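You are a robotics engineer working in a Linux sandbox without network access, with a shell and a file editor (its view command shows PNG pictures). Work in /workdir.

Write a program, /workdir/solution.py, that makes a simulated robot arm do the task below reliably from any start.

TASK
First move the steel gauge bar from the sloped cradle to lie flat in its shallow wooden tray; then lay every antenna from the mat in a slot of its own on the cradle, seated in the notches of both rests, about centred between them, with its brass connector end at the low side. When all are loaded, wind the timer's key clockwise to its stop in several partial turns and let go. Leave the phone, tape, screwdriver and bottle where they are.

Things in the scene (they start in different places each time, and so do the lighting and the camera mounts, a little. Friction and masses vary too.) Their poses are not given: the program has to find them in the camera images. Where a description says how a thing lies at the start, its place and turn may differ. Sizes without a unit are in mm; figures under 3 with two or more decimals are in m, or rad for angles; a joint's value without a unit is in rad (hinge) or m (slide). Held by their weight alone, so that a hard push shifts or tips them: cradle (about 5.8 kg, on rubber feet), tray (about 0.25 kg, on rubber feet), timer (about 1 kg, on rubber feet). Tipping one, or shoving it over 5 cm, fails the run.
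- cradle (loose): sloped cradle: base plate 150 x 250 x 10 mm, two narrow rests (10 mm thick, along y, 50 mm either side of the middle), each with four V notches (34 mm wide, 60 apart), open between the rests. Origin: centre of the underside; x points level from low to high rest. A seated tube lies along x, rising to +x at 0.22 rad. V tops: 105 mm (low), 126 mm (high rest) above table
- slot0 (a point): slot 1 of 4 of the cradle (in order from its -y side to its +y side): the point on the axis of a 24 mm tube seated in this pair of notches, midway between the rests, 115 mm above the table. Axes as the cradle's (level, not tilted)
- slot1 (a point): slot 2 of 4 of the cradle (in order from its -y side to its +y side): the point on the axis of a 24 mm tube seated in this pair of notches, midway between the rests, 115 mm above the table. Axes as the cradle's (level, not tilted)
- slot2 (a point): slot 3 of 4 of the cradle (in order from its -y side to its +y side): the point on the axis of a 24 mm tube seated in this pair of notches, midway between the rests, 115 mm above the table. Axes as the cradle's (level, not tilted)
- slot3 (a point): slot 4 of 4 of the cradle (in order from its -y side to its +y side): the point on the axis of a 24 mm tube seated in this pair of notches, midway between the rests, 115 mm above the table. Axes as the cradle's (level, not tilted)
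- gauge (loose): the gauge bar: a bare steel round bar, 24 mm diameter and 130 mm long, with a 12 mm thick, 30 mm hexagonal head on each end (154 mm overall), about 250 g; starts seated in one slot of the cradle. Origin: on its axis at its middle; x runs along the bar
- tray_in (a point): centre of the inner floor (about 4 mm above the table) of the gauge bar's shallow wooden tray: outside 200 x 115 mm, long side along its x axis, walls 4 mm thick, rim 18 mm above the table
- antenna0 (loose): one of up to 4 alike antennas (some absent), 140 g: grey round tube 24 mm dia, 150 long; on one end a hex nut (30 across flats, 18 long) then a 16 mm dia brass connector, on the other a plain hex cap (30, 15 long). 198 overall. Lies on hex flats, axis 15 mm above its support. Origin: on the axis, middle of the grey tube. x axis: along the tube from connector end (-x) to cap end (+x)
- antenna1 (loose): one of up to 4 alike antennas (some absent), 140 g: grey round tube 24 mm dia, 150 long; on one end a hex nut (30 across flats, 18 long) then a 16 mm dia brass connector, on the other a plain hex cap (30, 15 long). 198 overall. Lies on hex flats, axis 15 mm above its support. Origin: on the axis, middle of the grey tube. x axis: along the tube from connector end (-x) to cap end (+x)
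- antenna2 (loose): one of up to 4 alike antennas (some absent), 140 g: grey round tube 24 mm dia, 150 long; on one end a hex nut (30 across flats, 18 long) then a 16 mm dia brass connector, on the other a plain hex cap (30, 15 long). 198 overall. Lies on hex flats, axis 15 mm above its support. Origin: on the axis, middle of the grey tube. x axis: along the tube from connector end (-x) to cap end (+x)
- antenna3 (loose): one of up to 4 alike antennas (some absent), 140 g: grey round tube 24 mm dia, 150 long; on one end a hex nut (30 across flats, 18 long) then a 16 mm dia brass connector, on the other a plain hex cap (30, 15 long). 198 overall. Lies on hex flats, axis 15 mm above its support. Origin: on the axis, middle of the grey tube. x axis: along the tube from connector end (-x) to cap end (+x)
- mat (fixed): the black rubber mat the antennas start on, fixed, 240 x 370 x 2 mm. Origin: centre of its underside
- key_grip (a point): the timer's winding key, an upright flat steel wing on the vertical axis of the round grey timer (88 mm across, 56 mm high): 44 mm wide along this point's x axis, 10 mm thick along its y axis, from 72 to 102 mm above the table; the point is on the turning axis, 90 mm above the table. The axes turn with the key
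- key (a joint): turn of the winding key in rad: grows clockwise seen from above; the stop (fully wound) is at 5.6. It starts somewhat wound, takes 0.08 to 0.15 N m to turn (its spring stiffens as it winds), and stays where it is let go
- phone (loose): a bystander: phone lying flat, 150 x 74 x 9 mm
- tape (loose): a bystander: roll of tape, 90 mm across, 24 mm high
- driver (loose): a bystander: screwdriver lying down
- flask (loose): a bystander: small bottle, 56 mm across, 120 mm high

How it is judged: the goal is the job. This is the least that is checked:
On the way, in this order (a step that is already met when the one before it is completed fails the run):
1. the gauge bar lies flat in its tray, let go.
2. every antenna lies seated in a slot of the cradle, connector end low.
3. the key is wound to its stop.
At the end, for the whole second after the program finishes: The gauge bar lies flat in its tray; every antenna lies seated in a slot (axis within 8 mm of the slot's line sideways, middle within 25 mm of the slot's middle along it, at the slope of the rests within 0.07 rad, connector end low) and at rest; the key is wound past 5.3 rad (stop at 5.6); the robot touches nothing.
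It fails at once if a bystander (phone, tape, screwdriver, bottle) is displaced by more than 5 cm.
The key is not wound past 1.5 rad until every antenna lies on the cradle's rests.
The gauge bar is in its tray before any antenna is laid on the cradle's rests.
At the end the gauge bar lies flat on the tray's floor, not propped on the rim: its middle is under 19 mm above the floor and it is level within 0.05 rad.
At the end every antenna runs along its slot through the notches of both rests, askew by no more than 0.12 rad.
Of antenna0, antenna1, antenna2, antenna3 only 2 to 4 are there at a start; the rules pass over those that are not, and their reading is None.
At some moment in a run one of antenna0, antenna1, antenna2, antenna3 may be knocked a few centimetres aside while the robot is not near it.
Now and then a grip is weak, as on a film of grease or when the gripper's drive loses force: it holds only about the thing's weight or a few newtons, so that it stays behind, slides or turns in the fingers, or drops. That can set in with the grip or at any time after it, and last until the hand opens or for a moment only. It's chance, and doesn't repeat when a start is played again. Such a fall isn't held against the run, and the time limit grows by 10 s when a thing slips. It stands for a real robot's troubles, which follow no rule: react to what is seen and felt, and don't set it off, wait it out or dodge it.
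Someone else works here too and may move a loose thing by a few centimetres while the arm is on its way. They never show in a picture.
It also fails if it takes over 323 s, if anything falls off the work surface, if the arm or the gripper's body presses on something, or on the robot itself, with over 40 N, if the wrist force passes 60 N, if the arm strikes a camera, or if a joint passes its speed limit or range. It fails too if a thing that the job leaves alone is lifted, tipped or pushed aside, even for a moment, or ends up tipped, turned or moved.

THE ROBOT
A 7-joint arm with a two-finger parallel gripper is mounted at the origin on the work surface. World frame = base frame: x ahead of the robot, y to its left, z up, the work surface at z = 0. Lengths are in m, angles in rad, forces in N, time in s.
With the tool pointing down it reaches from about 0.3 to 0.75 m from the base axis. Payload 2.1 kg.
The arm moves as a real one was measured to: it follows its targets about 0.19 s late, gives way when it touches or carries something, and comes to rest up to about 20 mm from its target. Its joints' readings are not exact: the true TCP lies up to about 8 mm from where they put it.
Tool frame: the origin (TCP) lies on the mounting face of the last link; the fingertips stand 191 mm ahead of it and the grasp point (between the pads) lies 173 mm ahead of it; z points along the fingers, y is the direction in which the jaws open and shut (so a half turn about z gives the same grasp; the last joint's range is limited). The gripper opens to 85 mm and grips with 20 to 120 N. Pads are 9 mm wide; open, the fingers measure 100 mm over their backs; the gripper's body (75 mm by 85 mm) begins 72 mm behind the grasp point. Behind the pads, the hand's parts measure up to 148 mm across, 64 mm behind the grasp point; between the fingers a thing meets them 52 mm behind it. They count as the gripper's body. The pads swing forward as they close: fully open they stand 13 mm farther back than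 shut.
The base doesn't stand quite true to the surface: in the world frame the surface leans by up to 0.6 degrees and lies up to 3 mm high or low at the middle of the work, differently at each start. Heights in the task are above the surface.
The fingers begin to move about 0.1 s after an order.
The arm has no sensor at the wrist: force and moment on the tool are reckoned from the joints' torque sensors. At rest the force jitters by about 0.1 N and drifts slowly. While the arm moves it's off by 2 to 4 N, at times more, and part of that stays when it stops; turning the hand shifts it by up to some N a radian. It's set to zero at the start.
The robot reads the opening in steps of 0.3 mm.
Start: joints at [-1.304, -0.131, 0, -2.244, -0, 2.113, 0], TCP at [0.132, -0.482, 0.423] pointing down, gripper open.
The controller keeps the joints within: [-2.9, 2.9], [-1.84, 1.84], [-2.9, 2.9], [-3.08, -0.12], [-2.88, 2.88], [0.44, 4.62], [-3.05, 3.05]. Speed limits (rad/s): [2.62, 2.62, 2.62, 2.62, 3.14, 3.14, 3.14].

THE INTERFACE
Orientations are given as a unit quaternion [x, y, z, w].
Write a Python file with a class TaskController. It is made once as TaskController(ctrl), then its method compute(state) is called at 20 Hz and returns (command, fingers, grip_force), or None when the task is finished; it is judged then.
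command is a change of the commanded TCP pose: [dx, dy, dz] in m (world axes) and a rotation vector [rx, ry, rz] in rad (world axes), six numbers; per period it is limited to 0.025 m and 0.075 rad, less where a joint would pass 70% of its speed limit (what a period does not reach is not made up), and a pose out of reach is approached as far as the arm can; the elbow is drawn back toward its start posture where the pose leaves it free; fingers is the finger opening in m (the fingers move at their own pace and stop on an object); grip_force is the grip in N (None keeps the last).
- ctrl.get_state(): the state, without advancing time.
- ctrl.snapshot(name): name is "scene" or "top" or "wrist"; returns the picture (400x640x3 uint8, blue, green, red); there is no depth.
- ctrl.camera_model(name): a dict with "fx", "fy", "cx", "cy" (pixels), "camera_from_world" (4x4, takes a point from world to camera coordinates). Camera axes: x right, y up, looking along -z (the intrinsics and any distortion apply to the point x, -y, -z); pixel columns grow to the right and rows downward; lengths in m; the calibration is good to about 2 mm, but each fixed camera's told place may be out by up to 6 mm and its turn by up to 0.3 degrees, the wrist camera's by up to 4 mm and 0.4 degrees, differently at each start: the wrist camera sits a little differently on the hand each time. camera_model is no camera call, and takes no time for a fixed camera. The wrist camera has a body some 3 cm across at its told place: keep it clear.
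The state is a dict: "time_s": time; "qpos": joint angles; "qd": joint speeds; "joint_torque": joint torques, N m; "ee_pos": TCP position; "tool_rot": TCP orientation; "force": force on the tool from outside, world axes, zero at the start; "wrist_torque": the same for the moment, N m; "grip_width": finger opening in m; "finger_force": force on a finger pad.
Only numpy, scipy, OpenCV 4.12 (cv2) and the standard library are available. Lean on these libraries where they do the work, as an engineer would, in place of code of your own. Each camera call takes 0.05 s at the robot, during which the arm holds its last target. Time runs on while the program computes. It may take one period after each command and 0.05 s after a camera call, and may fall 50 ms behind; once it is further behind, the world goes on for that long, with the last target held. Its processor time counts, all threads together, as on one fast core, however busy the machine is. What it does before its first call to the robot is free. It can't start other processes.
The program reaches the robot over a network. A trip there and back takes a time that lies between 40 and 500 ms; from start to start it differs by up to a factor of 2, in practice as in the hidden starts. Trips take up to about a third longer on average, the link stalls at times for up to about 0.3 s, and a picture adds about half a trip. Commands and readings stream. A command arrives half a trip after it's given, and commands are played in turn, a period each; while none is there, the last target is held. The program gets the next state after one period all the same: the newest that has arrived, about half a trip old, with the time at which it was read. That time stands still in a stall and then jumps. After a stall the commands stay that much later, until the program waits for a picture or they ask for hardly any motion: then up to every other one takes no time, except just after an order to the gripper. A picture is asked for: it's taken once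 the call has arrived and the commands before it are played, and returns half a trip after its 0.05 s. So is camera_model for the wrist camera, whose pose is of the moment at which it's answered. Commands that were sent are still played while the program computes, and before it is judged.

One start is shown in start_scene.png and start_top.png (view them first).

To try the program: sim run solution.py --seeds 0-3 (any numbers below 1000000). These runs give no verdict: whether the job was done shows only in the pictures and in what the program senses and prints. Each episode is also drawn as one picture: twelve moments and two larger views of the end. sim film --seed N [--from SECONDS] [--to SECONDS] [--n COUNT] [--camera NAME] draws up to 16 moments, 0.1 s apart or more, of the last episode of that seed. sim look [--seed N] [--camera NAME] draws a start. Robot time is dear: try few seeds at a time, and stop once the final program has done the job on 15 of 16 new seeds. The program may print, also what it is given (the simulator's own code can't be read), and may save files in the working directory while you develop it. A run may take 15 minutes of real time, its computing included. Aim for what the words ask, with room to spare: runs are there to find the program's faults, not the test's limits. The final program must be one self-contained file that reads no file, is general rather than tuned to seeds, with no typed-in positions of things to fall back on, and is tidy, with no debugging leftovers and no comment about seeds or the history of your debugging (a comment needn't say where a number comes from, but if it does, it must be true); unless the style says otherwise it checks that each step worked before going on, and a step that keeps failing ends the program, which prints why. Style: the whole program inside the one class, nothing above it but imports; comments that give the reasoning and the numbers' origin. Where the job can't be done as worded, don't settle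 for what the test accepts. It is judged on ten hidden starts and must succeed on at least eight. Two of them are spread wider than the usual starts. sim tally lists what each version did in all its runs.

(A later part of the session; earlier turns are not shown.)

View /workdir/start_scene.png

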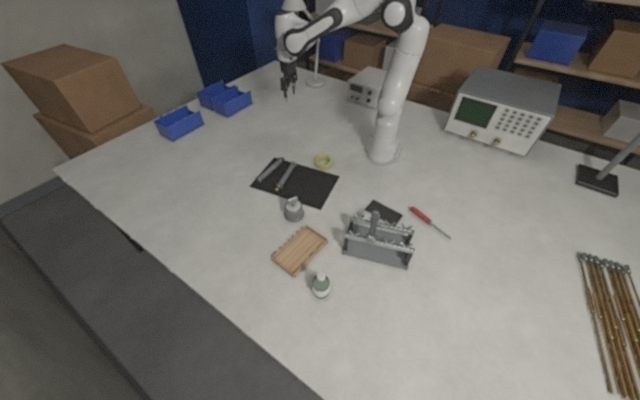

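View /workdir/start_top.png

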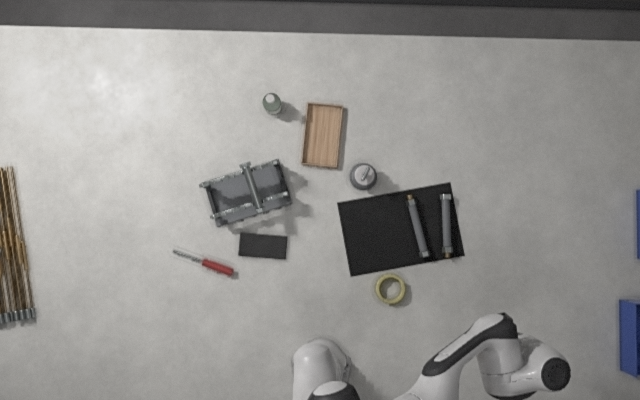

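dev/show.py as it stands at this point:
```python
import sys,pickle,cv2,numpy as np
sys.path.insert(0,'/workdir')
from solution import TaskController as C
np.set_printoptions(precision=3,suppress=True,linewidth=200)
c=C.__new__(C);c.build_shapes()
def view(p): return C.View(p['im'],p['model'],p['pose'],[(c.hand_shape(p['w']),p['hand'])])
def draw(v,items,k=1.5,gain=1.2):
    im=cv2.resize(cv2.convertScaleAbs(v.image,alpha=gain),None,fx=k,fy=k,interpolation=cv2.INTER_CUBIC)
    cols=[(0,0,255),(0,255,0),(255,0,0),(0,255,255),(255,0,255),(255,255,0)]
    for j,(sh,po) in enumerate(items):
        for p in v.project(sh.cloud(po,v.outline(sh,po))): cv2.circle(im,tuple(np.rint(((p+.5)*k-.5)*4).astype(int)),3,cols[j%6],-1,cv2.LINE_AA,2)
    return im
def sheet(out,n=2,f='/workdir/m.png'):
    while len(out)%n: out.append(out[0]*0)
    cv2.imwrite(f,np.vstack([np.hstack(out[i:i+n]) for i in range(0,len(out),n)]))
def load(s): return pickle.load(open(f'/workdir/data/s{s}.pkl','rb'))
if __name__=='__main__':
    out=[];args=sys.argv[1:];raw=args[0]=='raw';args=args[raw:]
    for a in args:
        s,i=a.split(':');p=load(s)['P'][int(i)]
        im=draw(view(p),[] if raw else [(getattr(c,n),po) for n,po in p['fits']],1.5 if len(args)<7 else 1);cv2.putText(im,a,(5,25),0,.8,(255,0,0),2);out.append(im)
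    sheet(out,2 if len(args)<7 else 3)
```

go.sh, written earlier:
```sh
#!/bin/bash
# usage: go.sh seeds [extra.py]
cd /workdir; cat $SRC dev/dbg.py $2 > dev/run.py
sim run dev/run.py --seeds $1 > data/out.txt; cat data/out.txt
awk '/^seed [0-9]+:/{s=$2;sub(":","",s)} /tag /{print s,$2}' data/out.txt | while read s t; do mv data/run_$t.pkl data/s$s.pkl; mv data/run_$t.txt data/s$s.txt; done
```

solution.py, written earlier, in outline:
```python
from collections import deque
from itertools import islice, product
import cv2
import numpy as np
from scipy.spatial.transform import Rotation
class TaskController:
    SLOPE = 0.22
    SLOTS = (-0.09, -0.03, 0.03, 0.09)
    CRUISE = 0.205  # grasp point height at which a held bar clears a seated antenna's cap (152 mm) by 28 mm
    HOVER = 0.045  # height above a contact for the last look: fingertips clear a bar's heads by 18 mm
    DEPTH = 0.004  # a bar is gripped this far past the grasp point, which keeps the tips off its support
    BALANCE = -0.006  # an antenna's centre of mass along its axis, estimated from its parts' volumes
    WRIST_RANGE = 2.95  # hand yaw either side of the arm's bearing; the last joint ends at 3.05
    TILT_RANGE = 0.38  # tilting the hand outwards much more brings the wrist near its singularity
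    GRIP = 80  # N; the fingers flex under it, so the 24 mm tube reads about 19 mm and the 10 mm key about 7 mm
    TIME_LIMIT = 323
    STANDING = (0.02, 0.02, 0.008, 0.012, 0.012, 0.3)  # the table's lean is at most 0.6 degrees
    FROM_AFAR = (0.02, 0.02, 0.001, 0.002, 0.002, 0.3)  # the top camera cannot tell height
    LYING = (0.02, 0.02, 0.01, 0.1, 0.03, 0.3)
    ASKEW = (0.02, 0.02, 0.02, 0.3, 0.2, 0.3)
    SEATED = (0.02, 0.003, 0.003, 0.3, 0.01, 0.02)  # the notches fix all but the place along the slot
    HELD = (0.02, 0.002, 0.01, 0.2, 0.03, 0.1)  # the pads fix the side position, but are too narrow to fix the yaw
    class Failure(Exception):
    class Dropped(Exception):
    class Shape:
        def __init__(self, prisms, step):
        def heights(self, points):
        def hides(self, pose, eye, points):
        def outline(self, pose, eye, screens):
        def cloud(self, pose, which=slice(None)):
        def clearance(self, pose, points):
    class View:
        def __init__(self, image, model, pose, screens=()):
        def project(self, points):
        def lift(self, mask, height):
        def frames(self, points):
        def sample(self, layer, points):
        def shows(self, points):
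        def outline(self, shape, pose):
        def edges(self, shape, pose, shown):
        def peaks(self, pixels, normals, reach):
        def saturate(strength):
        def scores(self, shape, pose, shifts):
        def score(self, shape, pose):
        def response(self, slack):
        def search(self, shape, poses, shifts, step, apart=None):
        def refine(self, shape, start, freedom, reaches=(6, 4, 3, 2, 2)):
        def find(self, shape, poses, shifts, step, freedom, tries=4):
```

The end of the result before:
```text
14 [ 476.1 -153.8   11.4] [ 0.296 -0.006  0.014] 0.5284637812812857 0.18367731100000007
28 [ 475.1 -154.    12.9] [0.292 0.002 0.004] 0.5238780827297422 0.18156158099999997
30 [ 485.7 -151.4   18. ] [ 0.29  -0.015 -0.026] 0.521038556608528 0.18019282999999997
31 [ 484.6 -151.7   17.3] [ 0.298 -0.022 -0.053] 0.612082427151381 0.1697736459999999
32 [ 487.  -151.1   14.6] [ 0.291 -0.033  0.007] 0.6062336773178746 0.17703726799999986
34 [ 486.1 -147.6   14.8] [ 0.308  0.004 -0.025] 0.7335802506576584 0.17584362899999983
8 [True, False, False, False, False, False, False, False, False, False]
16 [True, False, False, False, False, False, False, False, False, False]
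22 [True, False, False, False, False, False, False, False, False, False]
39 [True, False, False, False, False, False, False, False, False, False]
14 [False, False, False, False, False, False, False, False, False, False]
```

```bash
cd /workdir; export OPENBLAS_NUM_THREADS=1; python3 -c "import solution" && grep -n "def see_again\|def hovers_over\|press(0.034)" solution.py
cat > dev/x_drop.py <<'E'

    def pick(s,shape,*a):
        r=yield from super().pick(shape,*a)
        if s.held is not None:
            s.n=getattr(s,'n',0)+1
            k=zlib.crc32(s.top[0].tobytes())+s.n
            s.due=None
            if s.n in (1,3,5):
                s.due=[('far',.2),('far',.02),('hover',0),('far',.1),('far',.3)][k%5]
                s.dest=s.tray if shape is s.gauge_shape else s.cradle
        return r
    def tick(s,servo=0):
        due=getattr(s,'due',None)
        if due and s.held is not None:
            d=np.linalg.norm(s.hand()[:2,3]-s.dest[:2,3])
            if (due[0]=='far' and d<due[1]+.09) or (due[0]=='hover' and d<.12 and s.goal[2]<.19):
                s.due=None;s.until=s.state['time_s']+.35;print('FORCED DROP',due,'%.1f'%s.state['time_s'],s.hand()[:3,3]);s.say('FORCED DROP')
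        for c,o,g in super().tick(servo):
            yield c,(.04 if s.state['time_s']<getattr(s,'until',0) else o),g
    def wind(s):
        yield from s.rest()
E
dev/go.sh 8-11 dev/x_drop.py
```

```text
581:    def see_again(self, view, shape, bar):
783:    def hovers_over(self, goal, tolerance):
1213:                    yield from self.press(0.034)
seed 8: ran (180.76 s, 27.62 s of it while the program computed)
  peaks (forces smoothed over 0.04 s; joint_speed as a share of its limit): {'wrist_N': 22.66, 'joint_speed': 0.47}; upsets: ['antenna2 knocked at 15.1 s', 'tray was moved 16 mm at 31.1 s']
  printed:
    a bar slipped from the fingers at 13 s
    FORCED DROP ('far', 0.3) 20.3 [0.464 0.291 0.2  ]
    a bar slipped from the fingers at 22 s
    FORCED DROP ('far', 0.02) 50.0 [0.493 0.229 0.201]
    a bar slipped from the fingers at 51 s
    the antenna in slot 4 does not show seated and centred at 72 s
    FORCED DROP ('far', 0.1) 79.4 [0.405 0.4   0.204]
    the antenna sits awry in the fingers or has no clear slot: laying it on the mat for now
    a bar slipped from the fingers at 80 s
    the antenna sits awry in the fingers or has no clear slot: laying it on the mat for now
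    done at 179 s: gauge in its tray, 3 antennas seated, key wound
    tag f8a23aaf cpu 32.0
seed 9: ran (143.35 s, 26.47 s of it while the program computed)
  peaks (forces smoothed over 0.04 s; joint_speed as a share of its limit): {'wrist_N': 6.14, 'joint_speed': 0.45}; upsets: ['tray was moved 22 mm at 23.0 s', 'antenna3 knocked at 42.9 s']
  printed:
    a bar slipped from the fingers at 13 s
    FORCED DROP ('far', 0.02) 22.9 [ 0.619 -0.016  0.198]
    a bar slipped from the fingers at 24 s
    FORCED DROP ('far', 0.1) 61.0 [0.607 0.108 0.199]
    a bar slipped from the fingers at 62 s
    stopped at 141 s: an antenna could not be seated in the cradle
    tag 4fb3384c cpu 30.2
seed 10: ran (77.27 s, 9.13 s of it while the program computed)
  peaks (forces smoothed over 0.04 s; joint_speed as a share of its limit): {'wrist_N': 7.69, 'joint_speed': 0.37}; upsets: ['antenna1 knocked at 15.7 s']
  printed:
    a bar slipped from the fingers at 12 s
    FORCED DROP ('far', 0.02) 21.1 [ 0.636 -0.011  0.203]
    a bar slipped from the fingers at 22 s
    FORCED DROP ('far', 0.1) 48.6 [ 0.751 -0.103  0.191]
    a bar slipped from the fingers at 50 s
    FORCED DROP ('far', 0.2) 73.4 [ 0.72  -0.101  0.194]
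    a bar slipped from the fingers at 75 s
    stopped at 76 s: the gauge bar could not be laid flat in its tray
    tag 028732b2 cpu 11.6
seed 11: ran (171.05 s, 25.96 s of it while the program computed)
  peaks (forces smoothed over 0.04 s; joint_speed as a share of its limit): {'wrist_N': 8.56, 'joint_speed': 0.52}; upsets: ['antenna2 knocked at 22.5 s']
  printed:
    FORCED DROP ('far', 0.3) 12.9 [0.443 0.241 0.201]
    a bar slipped from the fingers at 14 s
    FORCED DROP ('far', 0.02) 52.1 [0.514 0.184 0.201]
    a bar slipped from the fingers at 53 s
    FORCED DROP ('far', 0.1) 87.7 [0.55  0.122 0.198]
    a bar slipped from the fingers at 89 s
    done at 170 s: gauge in its tray, 4 antennas seated, key wound
    tag d02fe57c cpu 30.1
seed 8 drawn, picture: /workdir/pics/film_30_8.png
seed 9 drawn, picture: /workdir/pics/film_30_9.png
seed 10 drawn, picture: /workdir/pics/film_30_10.png
seed 11 drawn, picture: /workdir/pics/film_30_11.png
4 run
```

```bash
cd /workdir; export OPENBLAS_NUM_THREADS=1; for s in 8 9 10; do echo == $s; grep -v "  fit" data/s$s.txt | cut -c1-140 | sed -n 1,26p; done; python3 - <<'E'
import sys;sys.path.insert(0,'dev')
from show import *
for l in load(10)['L']:
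    if 10.5<l[0]['time_s']<13: print('%.2f w %.1f F %.0f z %.0f'%(l[0]['time_s'],l[0]['grip_width']*1e3,l[0]['finger_force'],l[0]['ee_pos'][2]*1e3),l[3],l[0]['force'])
E
```

```bash
cd /workdir; export OPENBLAS_NUM_THREADS=1; python3 dev/show.py 8:2 8:3 9:2 9:3 10:2 10:3
```

View /workdir/m.png

```text
== 8
   0.5 calib [-1.385  1.461 -1.524] lag 8
   5.7 LOOK 0 goal [0.459 0.322 0.205 0.31  0.   ] err [-3.6 -4.  -1.2 -8.2  7.7  0.8]
   5.7    cradle_shape [464.2 320.    0.4] [ 0.324  0.005 -0.016] score 0.72  cpu 0.29
   7.4 LOOK 1 goal [0.472 0.293 0.205 0.328 0.   ] err [  1.2  -2.3  -3.7 -19.3   4.9  -6.2]
   7.4    cradle_shape [463.1 318.9   0.7] [ 0.323  0.01  -0.013] score 0.68  cpu 0.29
   7.4    plan shift 0 open 46 room 36 nb 3
   9.6 LOOK 2 goal [0.471 0.292 0.167 0.326 0.228] err [ 4.6  3.1 -3.9 -1.7 16.4 13. ]
   9.6    plan shift 0 open 46 room 34 nb 3
  10.4 settle True 0.4s [ 2.2  2.2 -2.5 -4.7 17.5 13.1]
  11.7 lower True err [-1.8 -1.6 -1.3 -1.7  2.3  0.4] dF [ 1.815 -2.222  0.596]
  12.2 fingers (0,) 19.9 0.5s F 79
  14.3 LOOK 3 goal [0.472 0.292 0.205 0.326 0.   ] err [  4.   -1.7  -3.9  -5.1 -25.6 -10.2]
  14.3    cradle_shape [462.7 320.2   1. ] [ 0.325  0.008 -0.014] score 0.68  cpu 0.31
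  14.3    plan shift 0 open 46 room 35 nb 3
  16.5 LOOK 4 goal [0.469 0.293 0.167 0.328 0.223] err [ 5.   2.7 -3.8 -4.3 14.  11.4]
  16.5    plan shift -0 open 46 room 33 nb 3
  17.3 settle True 0.4s [ 2.8  1.5 -2.6 -7.1 16.  12.4]
  18.6 lower True err [-2.  -1.5 -1.2 -1.4  2.5  0.5] dF [1.603 0.351 0.563]
  19.1 fingers (0,) 19.9 0.5s F 79
  20.3 FORCED DROP
  21.1 LOOK 5 goal [0.467 0.296 0.205 0.331 0.   ] err [  3.5  -1.1  -3.7  -5.2 -26.1  -9.6]
  21.1    held True [ 30.9   1.6 -56.1] [0.059 0.998 0.014]
  22.6 LOOK 6 goal [0.468 0.296 0.205 0.331 0.   ] err [  3.2  -1.   -1.9  -5.5 -25.8  -9.6]
  22.6    cradle_shape [462.7 319.9   1. ] [ 0.326  0.009 -0.012] score 0.66  cpu 0.28
  22.6    plan shift -0 open 46 room 26 nb 3
  24.7 LOOK 7 goal [0.461 0.29  0.165 0.328 0.217] err [ 5.9  1.1 -3.7 -5.8 13.4 10.7]
== 9
   0.5 calib [-0.383 -1.638 -1.464] lag 8
   5.8 LOOK 0 goal [0.561 0.291 0.205 0.306 0.   ] err [  1.7  -1.5  -4.2  -6.7 -13.7  -4. ]
   5.8    cradle_shape [557.5 285.   -1.6] [ 0.317  0.    -0.018] score 0.61  cpu 0.29
   7.3 LOOK 1 goal [0.565 0.259 0.205 0.324 0.   ] err [10.2  3.2 -5.1 -4.9 -7.8 -9.4]
   7.3    cradle_shape [555.6 285.2  -1.3] [ 0.322 -0.003 -0.017] score 0.60  cpu 0.28
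   7.3    plan shift -0 open 46 room 37 nb 3
   9.4 LOOK 2 goal [0.563 0.259 0.167 0.327 0.206] err [ 6.   2.  -4.4 -6.3 10.1  0.2]
   9.4    plan shift 0 open 46 room 36 nb 3
  10.2 settle True 0.4s [ 4.6  1.6 -4.5 -8.  12.3  3.1]
  11.5 lower True err [-3.2 -2.3 -1.6 -3.7  0.9  6. ] dF [ 0.226 -0.471 -0.012]
  12.1 fingers (0,) 19.9 0.5s F 79
  14.1 LOOK 3 goal [0.564 0.259 0.205 0.327 0.   ] err [  3.3  -1.3  -3.8  -5.7 -24.  -10.2]
  14.1    cradle_shape [556.4 285.   -1.3] [ 0.324 -0.001 -0.018] score 0.59  cpu 0.30
  14.1    plan shift -0 open 46 room 36 nb 3
  16.2 LOOK 4 goal [0.563 0.258 0.166 0.327 0.204] err [ 5.5  3.3 -4.2  2.3 13.1 -2.1]
  16.2    plan shift -0 open 46 room 35 nb 3
  17.0 settle True 0.4s [ 3.9  3.2 -4.6  0.7 17.1  3.6]
  18.3 lower True err [-3.6 -1.8 -1.6 -1.3  2.1  2.2] dF [ 0.397 -0.333  0.658]
  18.9 fingers (0,) 19.9 0.5s F 79
  21.0 LOOK 5 goal [0.561 0.261 0.205 0.331 0.   ] err [  0.6  -0.2  -9.6 -12.1 -18.4  -8.5]
  21.0    held True [ 6.  -0.1 -4.1] [-0.003 -0.046  0.028]
  22.9 FORCED DROP
  24.9 LOOK 6 goal [ 0.607 -0.118  0.29  -0.193  0.   ] err [  5.4   1.1  -1.1   4.9 -20.5  17.5]
  26.9 LOOK 7 goal [ 0.594 -0.199  0.205  0.102  0.   ] err [  1.2   1.5  -5.1   3.9  14.5 -11.7]
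  26.9    plan shift 40 open 46 room 5 nb 3
  29.1 LOOK 8 goal [ 0.634 -0.191  0.074  0.082  0.   ] err [-1.3  0.4 -6.5  0.1 12.3 18. ]
== 10
   0.4 calib [-2.808  2.521  1.503] lag 7
   4.8 LOOK 0 goal [0.542 0.119 0.205 0.036 0.   ] err [-5.4 -1.3 -0.9  0.9 10.6  0.9]
   4.8    cradle_shape [545.1 112.3   3. ] [ 0.073  0.011 -0.019] score 0.71  cpu 0.29
   6.3 LOOK 1 goal [0.546 0.085 0.205 0.075 0.   ] err [-3.  -1.5 -2.3 -6.8 11.4 -8.4]
   6.3    cradle_shape [543.6 113.9   1.8] [ 0.081  0.013 -0.006] score 0.64  cpu 0.27
   6.3    plan shift -0 open 46 room 36 nb 3
   8.3 LOOK 2 goal [0.544 0.087 0.169 0.08  0.221] err [ 5.3  1.8 -3.7  4.7 14.2 -2. ]
   8.3    plan shift -0 open 46 room 36 nb 3
   9.1 settle True 0.4s [ 3.6  2.  -4.4  6.1 18.8  3.9]
  10.4 lower True err [-3.4 -0.9 -1.7 -1.4  2.4  1.4] dF [-0.294  0.431 -0.349]
  10.9 fingers (0,) 19.9 0.5s F 79
  12.9 LOOK 3 goal [0.545 0.087 0.205 0.08  0.   ] err [  2.8  -2.1  -4.3 -13.2 -21.2  -8.9]
  12.9    cradle_shape [544.2 113.    2.7] [ 0.074  0.012 -0.019] score 0.67  cpu 0.31
  12.9    plan shift 0 open 46 room 35 nb 3
  15.1 LOOK 4 goal [0.544 0.085 0.17  0.078 0.222] err [ 5.4  1.6 -3.8  4.2 14.1 -1.6]
  15.1    plan shift 0 open 46 room 34 nb 3
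  15.8 settle True 0.4s [ 3.   1.1 -2.5  2.8 16.9  7.1]
  17.1 lower True err [-2.2 -0.5 -1.3 -0.5  2.8  0.8] dF [-0.165 -1.177  2.255]
  17.6 fingers (0,) 19.9 0.5s F 79
  19.6 LOOK 5 goal [0.543 0.089 0.205 0.079 0.   ] err [  0.7  -2.7  -9.9 -14.7 -13.   -9.8]
  19.6    held True [ 4.2 -0.3 -4.1] [-0.003 -0.071 -0.104]
  21.1 FORCED DROP
  23.0 LOOK 6 goal [ 0.704 -0.093  0.29  -0.131  0.   ] err [  4.6  -1.   -1.1  -9.8 -17.7  19.3]
  25.4 LOOK 7 goal [ 0.576 -0.289  0.205 -0.386  0.   ] err [ 4.4 -2.8 -3.7 -6.9 18.5 -0.9]
  25.4    plan shift -24 open 46 room 2 nb 3
  27.1 LOOK 8 goal [ 0.589 -0.297  0.087 -0.406  0.084] err [-1.5 -1.2 -6.5 -9.3 18.8 12.4]
10.51 w 46.1 F 0 z 288 0 [ 0.147 -0.536 -0.263]
10.56 w 46.1 F 0 z 288 0 [ 0.076 -0.677 -0.369]
10.61 w 45.5 F 0 z 288 0 [ 0.207 -0.536 -0.196]
10.66 w 38.9 F 0 z 288 0 [ 0.191 -0.689 -0.278]
10.71 w 31.4 F 0 z 288 0 [ 0.263 -0.719 -0.316]
10.76 w 23.9 F 1 z 289 0 [-0.939  1.332  1.268]
10.81 w 19.9 F 79 z 288 0 [ 0.81  -1.362 -0.279]
10.86 w 19.9 F 79 z 288 0 [-0.119 -3.444  1.26 ]
10.91 w 19.9 F 79 z 288 0 [-1.46  -1.101  2.092]
10.96 w 19.9 F 79 z 288 0 [-1.393 -0.767  2.986]
11.01 w 19.9 F 79 z 288 0 [-1.568 -1.048  3.522]
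11.06 w 22.5 F 21 z 287 0 [-1.777 -0.165  0.167]
11.11 w 23.3 F 9 z 287 0 [-0.936 -0.809  0.553]
11.16 w 23.3 F 8 z 287 0 [-0.834 -0.635  0.602]
11.21 w 23.3 F 8 z 288 0 [-1.086 -0.914  0.15 ]
11.26 w 23.3 F 8 z 288 0 [-1.836 -0.79  -0.438]
11.31 w 23.3 F 8 z 289 0 [-1.034 -1.442 -0.932]
11.36 w 23.3 F 8 z 291 0 [-0.399 -0.808 -2.39 ]
11.41 w 23.3 F 7 z 293 0 [ 0.446 -0.765 -1.251]
11.46 w 23.3 F 7 z 296 0 [ 0.417 -1.095 -1.05 ]
11.51 w 23.3 F 7 z 298 0 [ 0.598 -1.122 -0.708]
11.56 w 23.3 F 7 z 301 0 [ 0.496 -0.647 -1.997]
11.61 w 23.3 F 6 z 305 0 [ 0.216 -0.846 -1.384]
11.66 w 20.7 F 6 z 311 0 [-1.024  0.63   1.099]
11.71 w 9.5 F 0 z 320 0.046 [ 1.525 -1.126 -1.298]
11.76 w 0.6 F 0 z 329 0.046 [-0.035 -0.641 -0.52 ]
11.81 w 0.0 F 0 z 340 0.046 [ 0.218 -1.463 -0.412]
11.86 w 0.0 F 0 z 349 0.046 [ 0.02  -1.697  2.139]
11.91 w 0.6 F 0 z 358 0.046 [-0.261 -0.912  0.602]
11.96 w 7.2 F 0 z 365 0.046 [ 0.909 -1.522 -0.047]
12.01 w 14.7 F 0 z 369 0.046 [ 0.349 -0.582  0.418]
12.06 w 22.2 F 0 z 372 0.046 [ 0.792 -1.453  0.206]
12.11 w 29.7 F 0 z 375 0.046 [ 0.819 -1.233  0.706]
12.16 w 37.2 F 0 z 377 0.046 [ 0.082 -1.791 -0.519]
12.21 w 44.6 F 0 z 379 0.046 [ 0.357 -2.844  0.291]
12.26 w 46.1 F 0 z 381 0.046 [-0.004 -2.565 -0.559]
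12.31 w 46.1 F 0 z 382 0.046 [ 0.532 -2.481 -0.445]
12.36 w 46.1 F 0 z 382 0.046 [ 1.824 -3.221  0.49 ]
12.41 w 46.1 F 0 z 382 0.046 [ 1.113 -2.986  1.798]
12.46 w 46.1 F 0 z 380 0.046 [ 0.923 -2.193  0.745]
12.51 w 46.1 F 0 z 378 0.046 [-0.223 -1.516  1.026]
12.56 w 46.1 F 0 z 376 0.046 [-0.487 -1.219  0.139]
12.61 w 46.1 F 0 z 375 0.046 [ 0.109 -1.254 -0.304]
12.66 w 46.1 F 0 z 374 0.046 [ 0.159 -1.277 -0.12 ]
12.71 w 46.1 F 0 z 373 0.046 [ 0.486 -1.455  0.334]
12.76 w 46.1 F 0 z 373 0.046 [ 0.143 -1.597  0.958]
```

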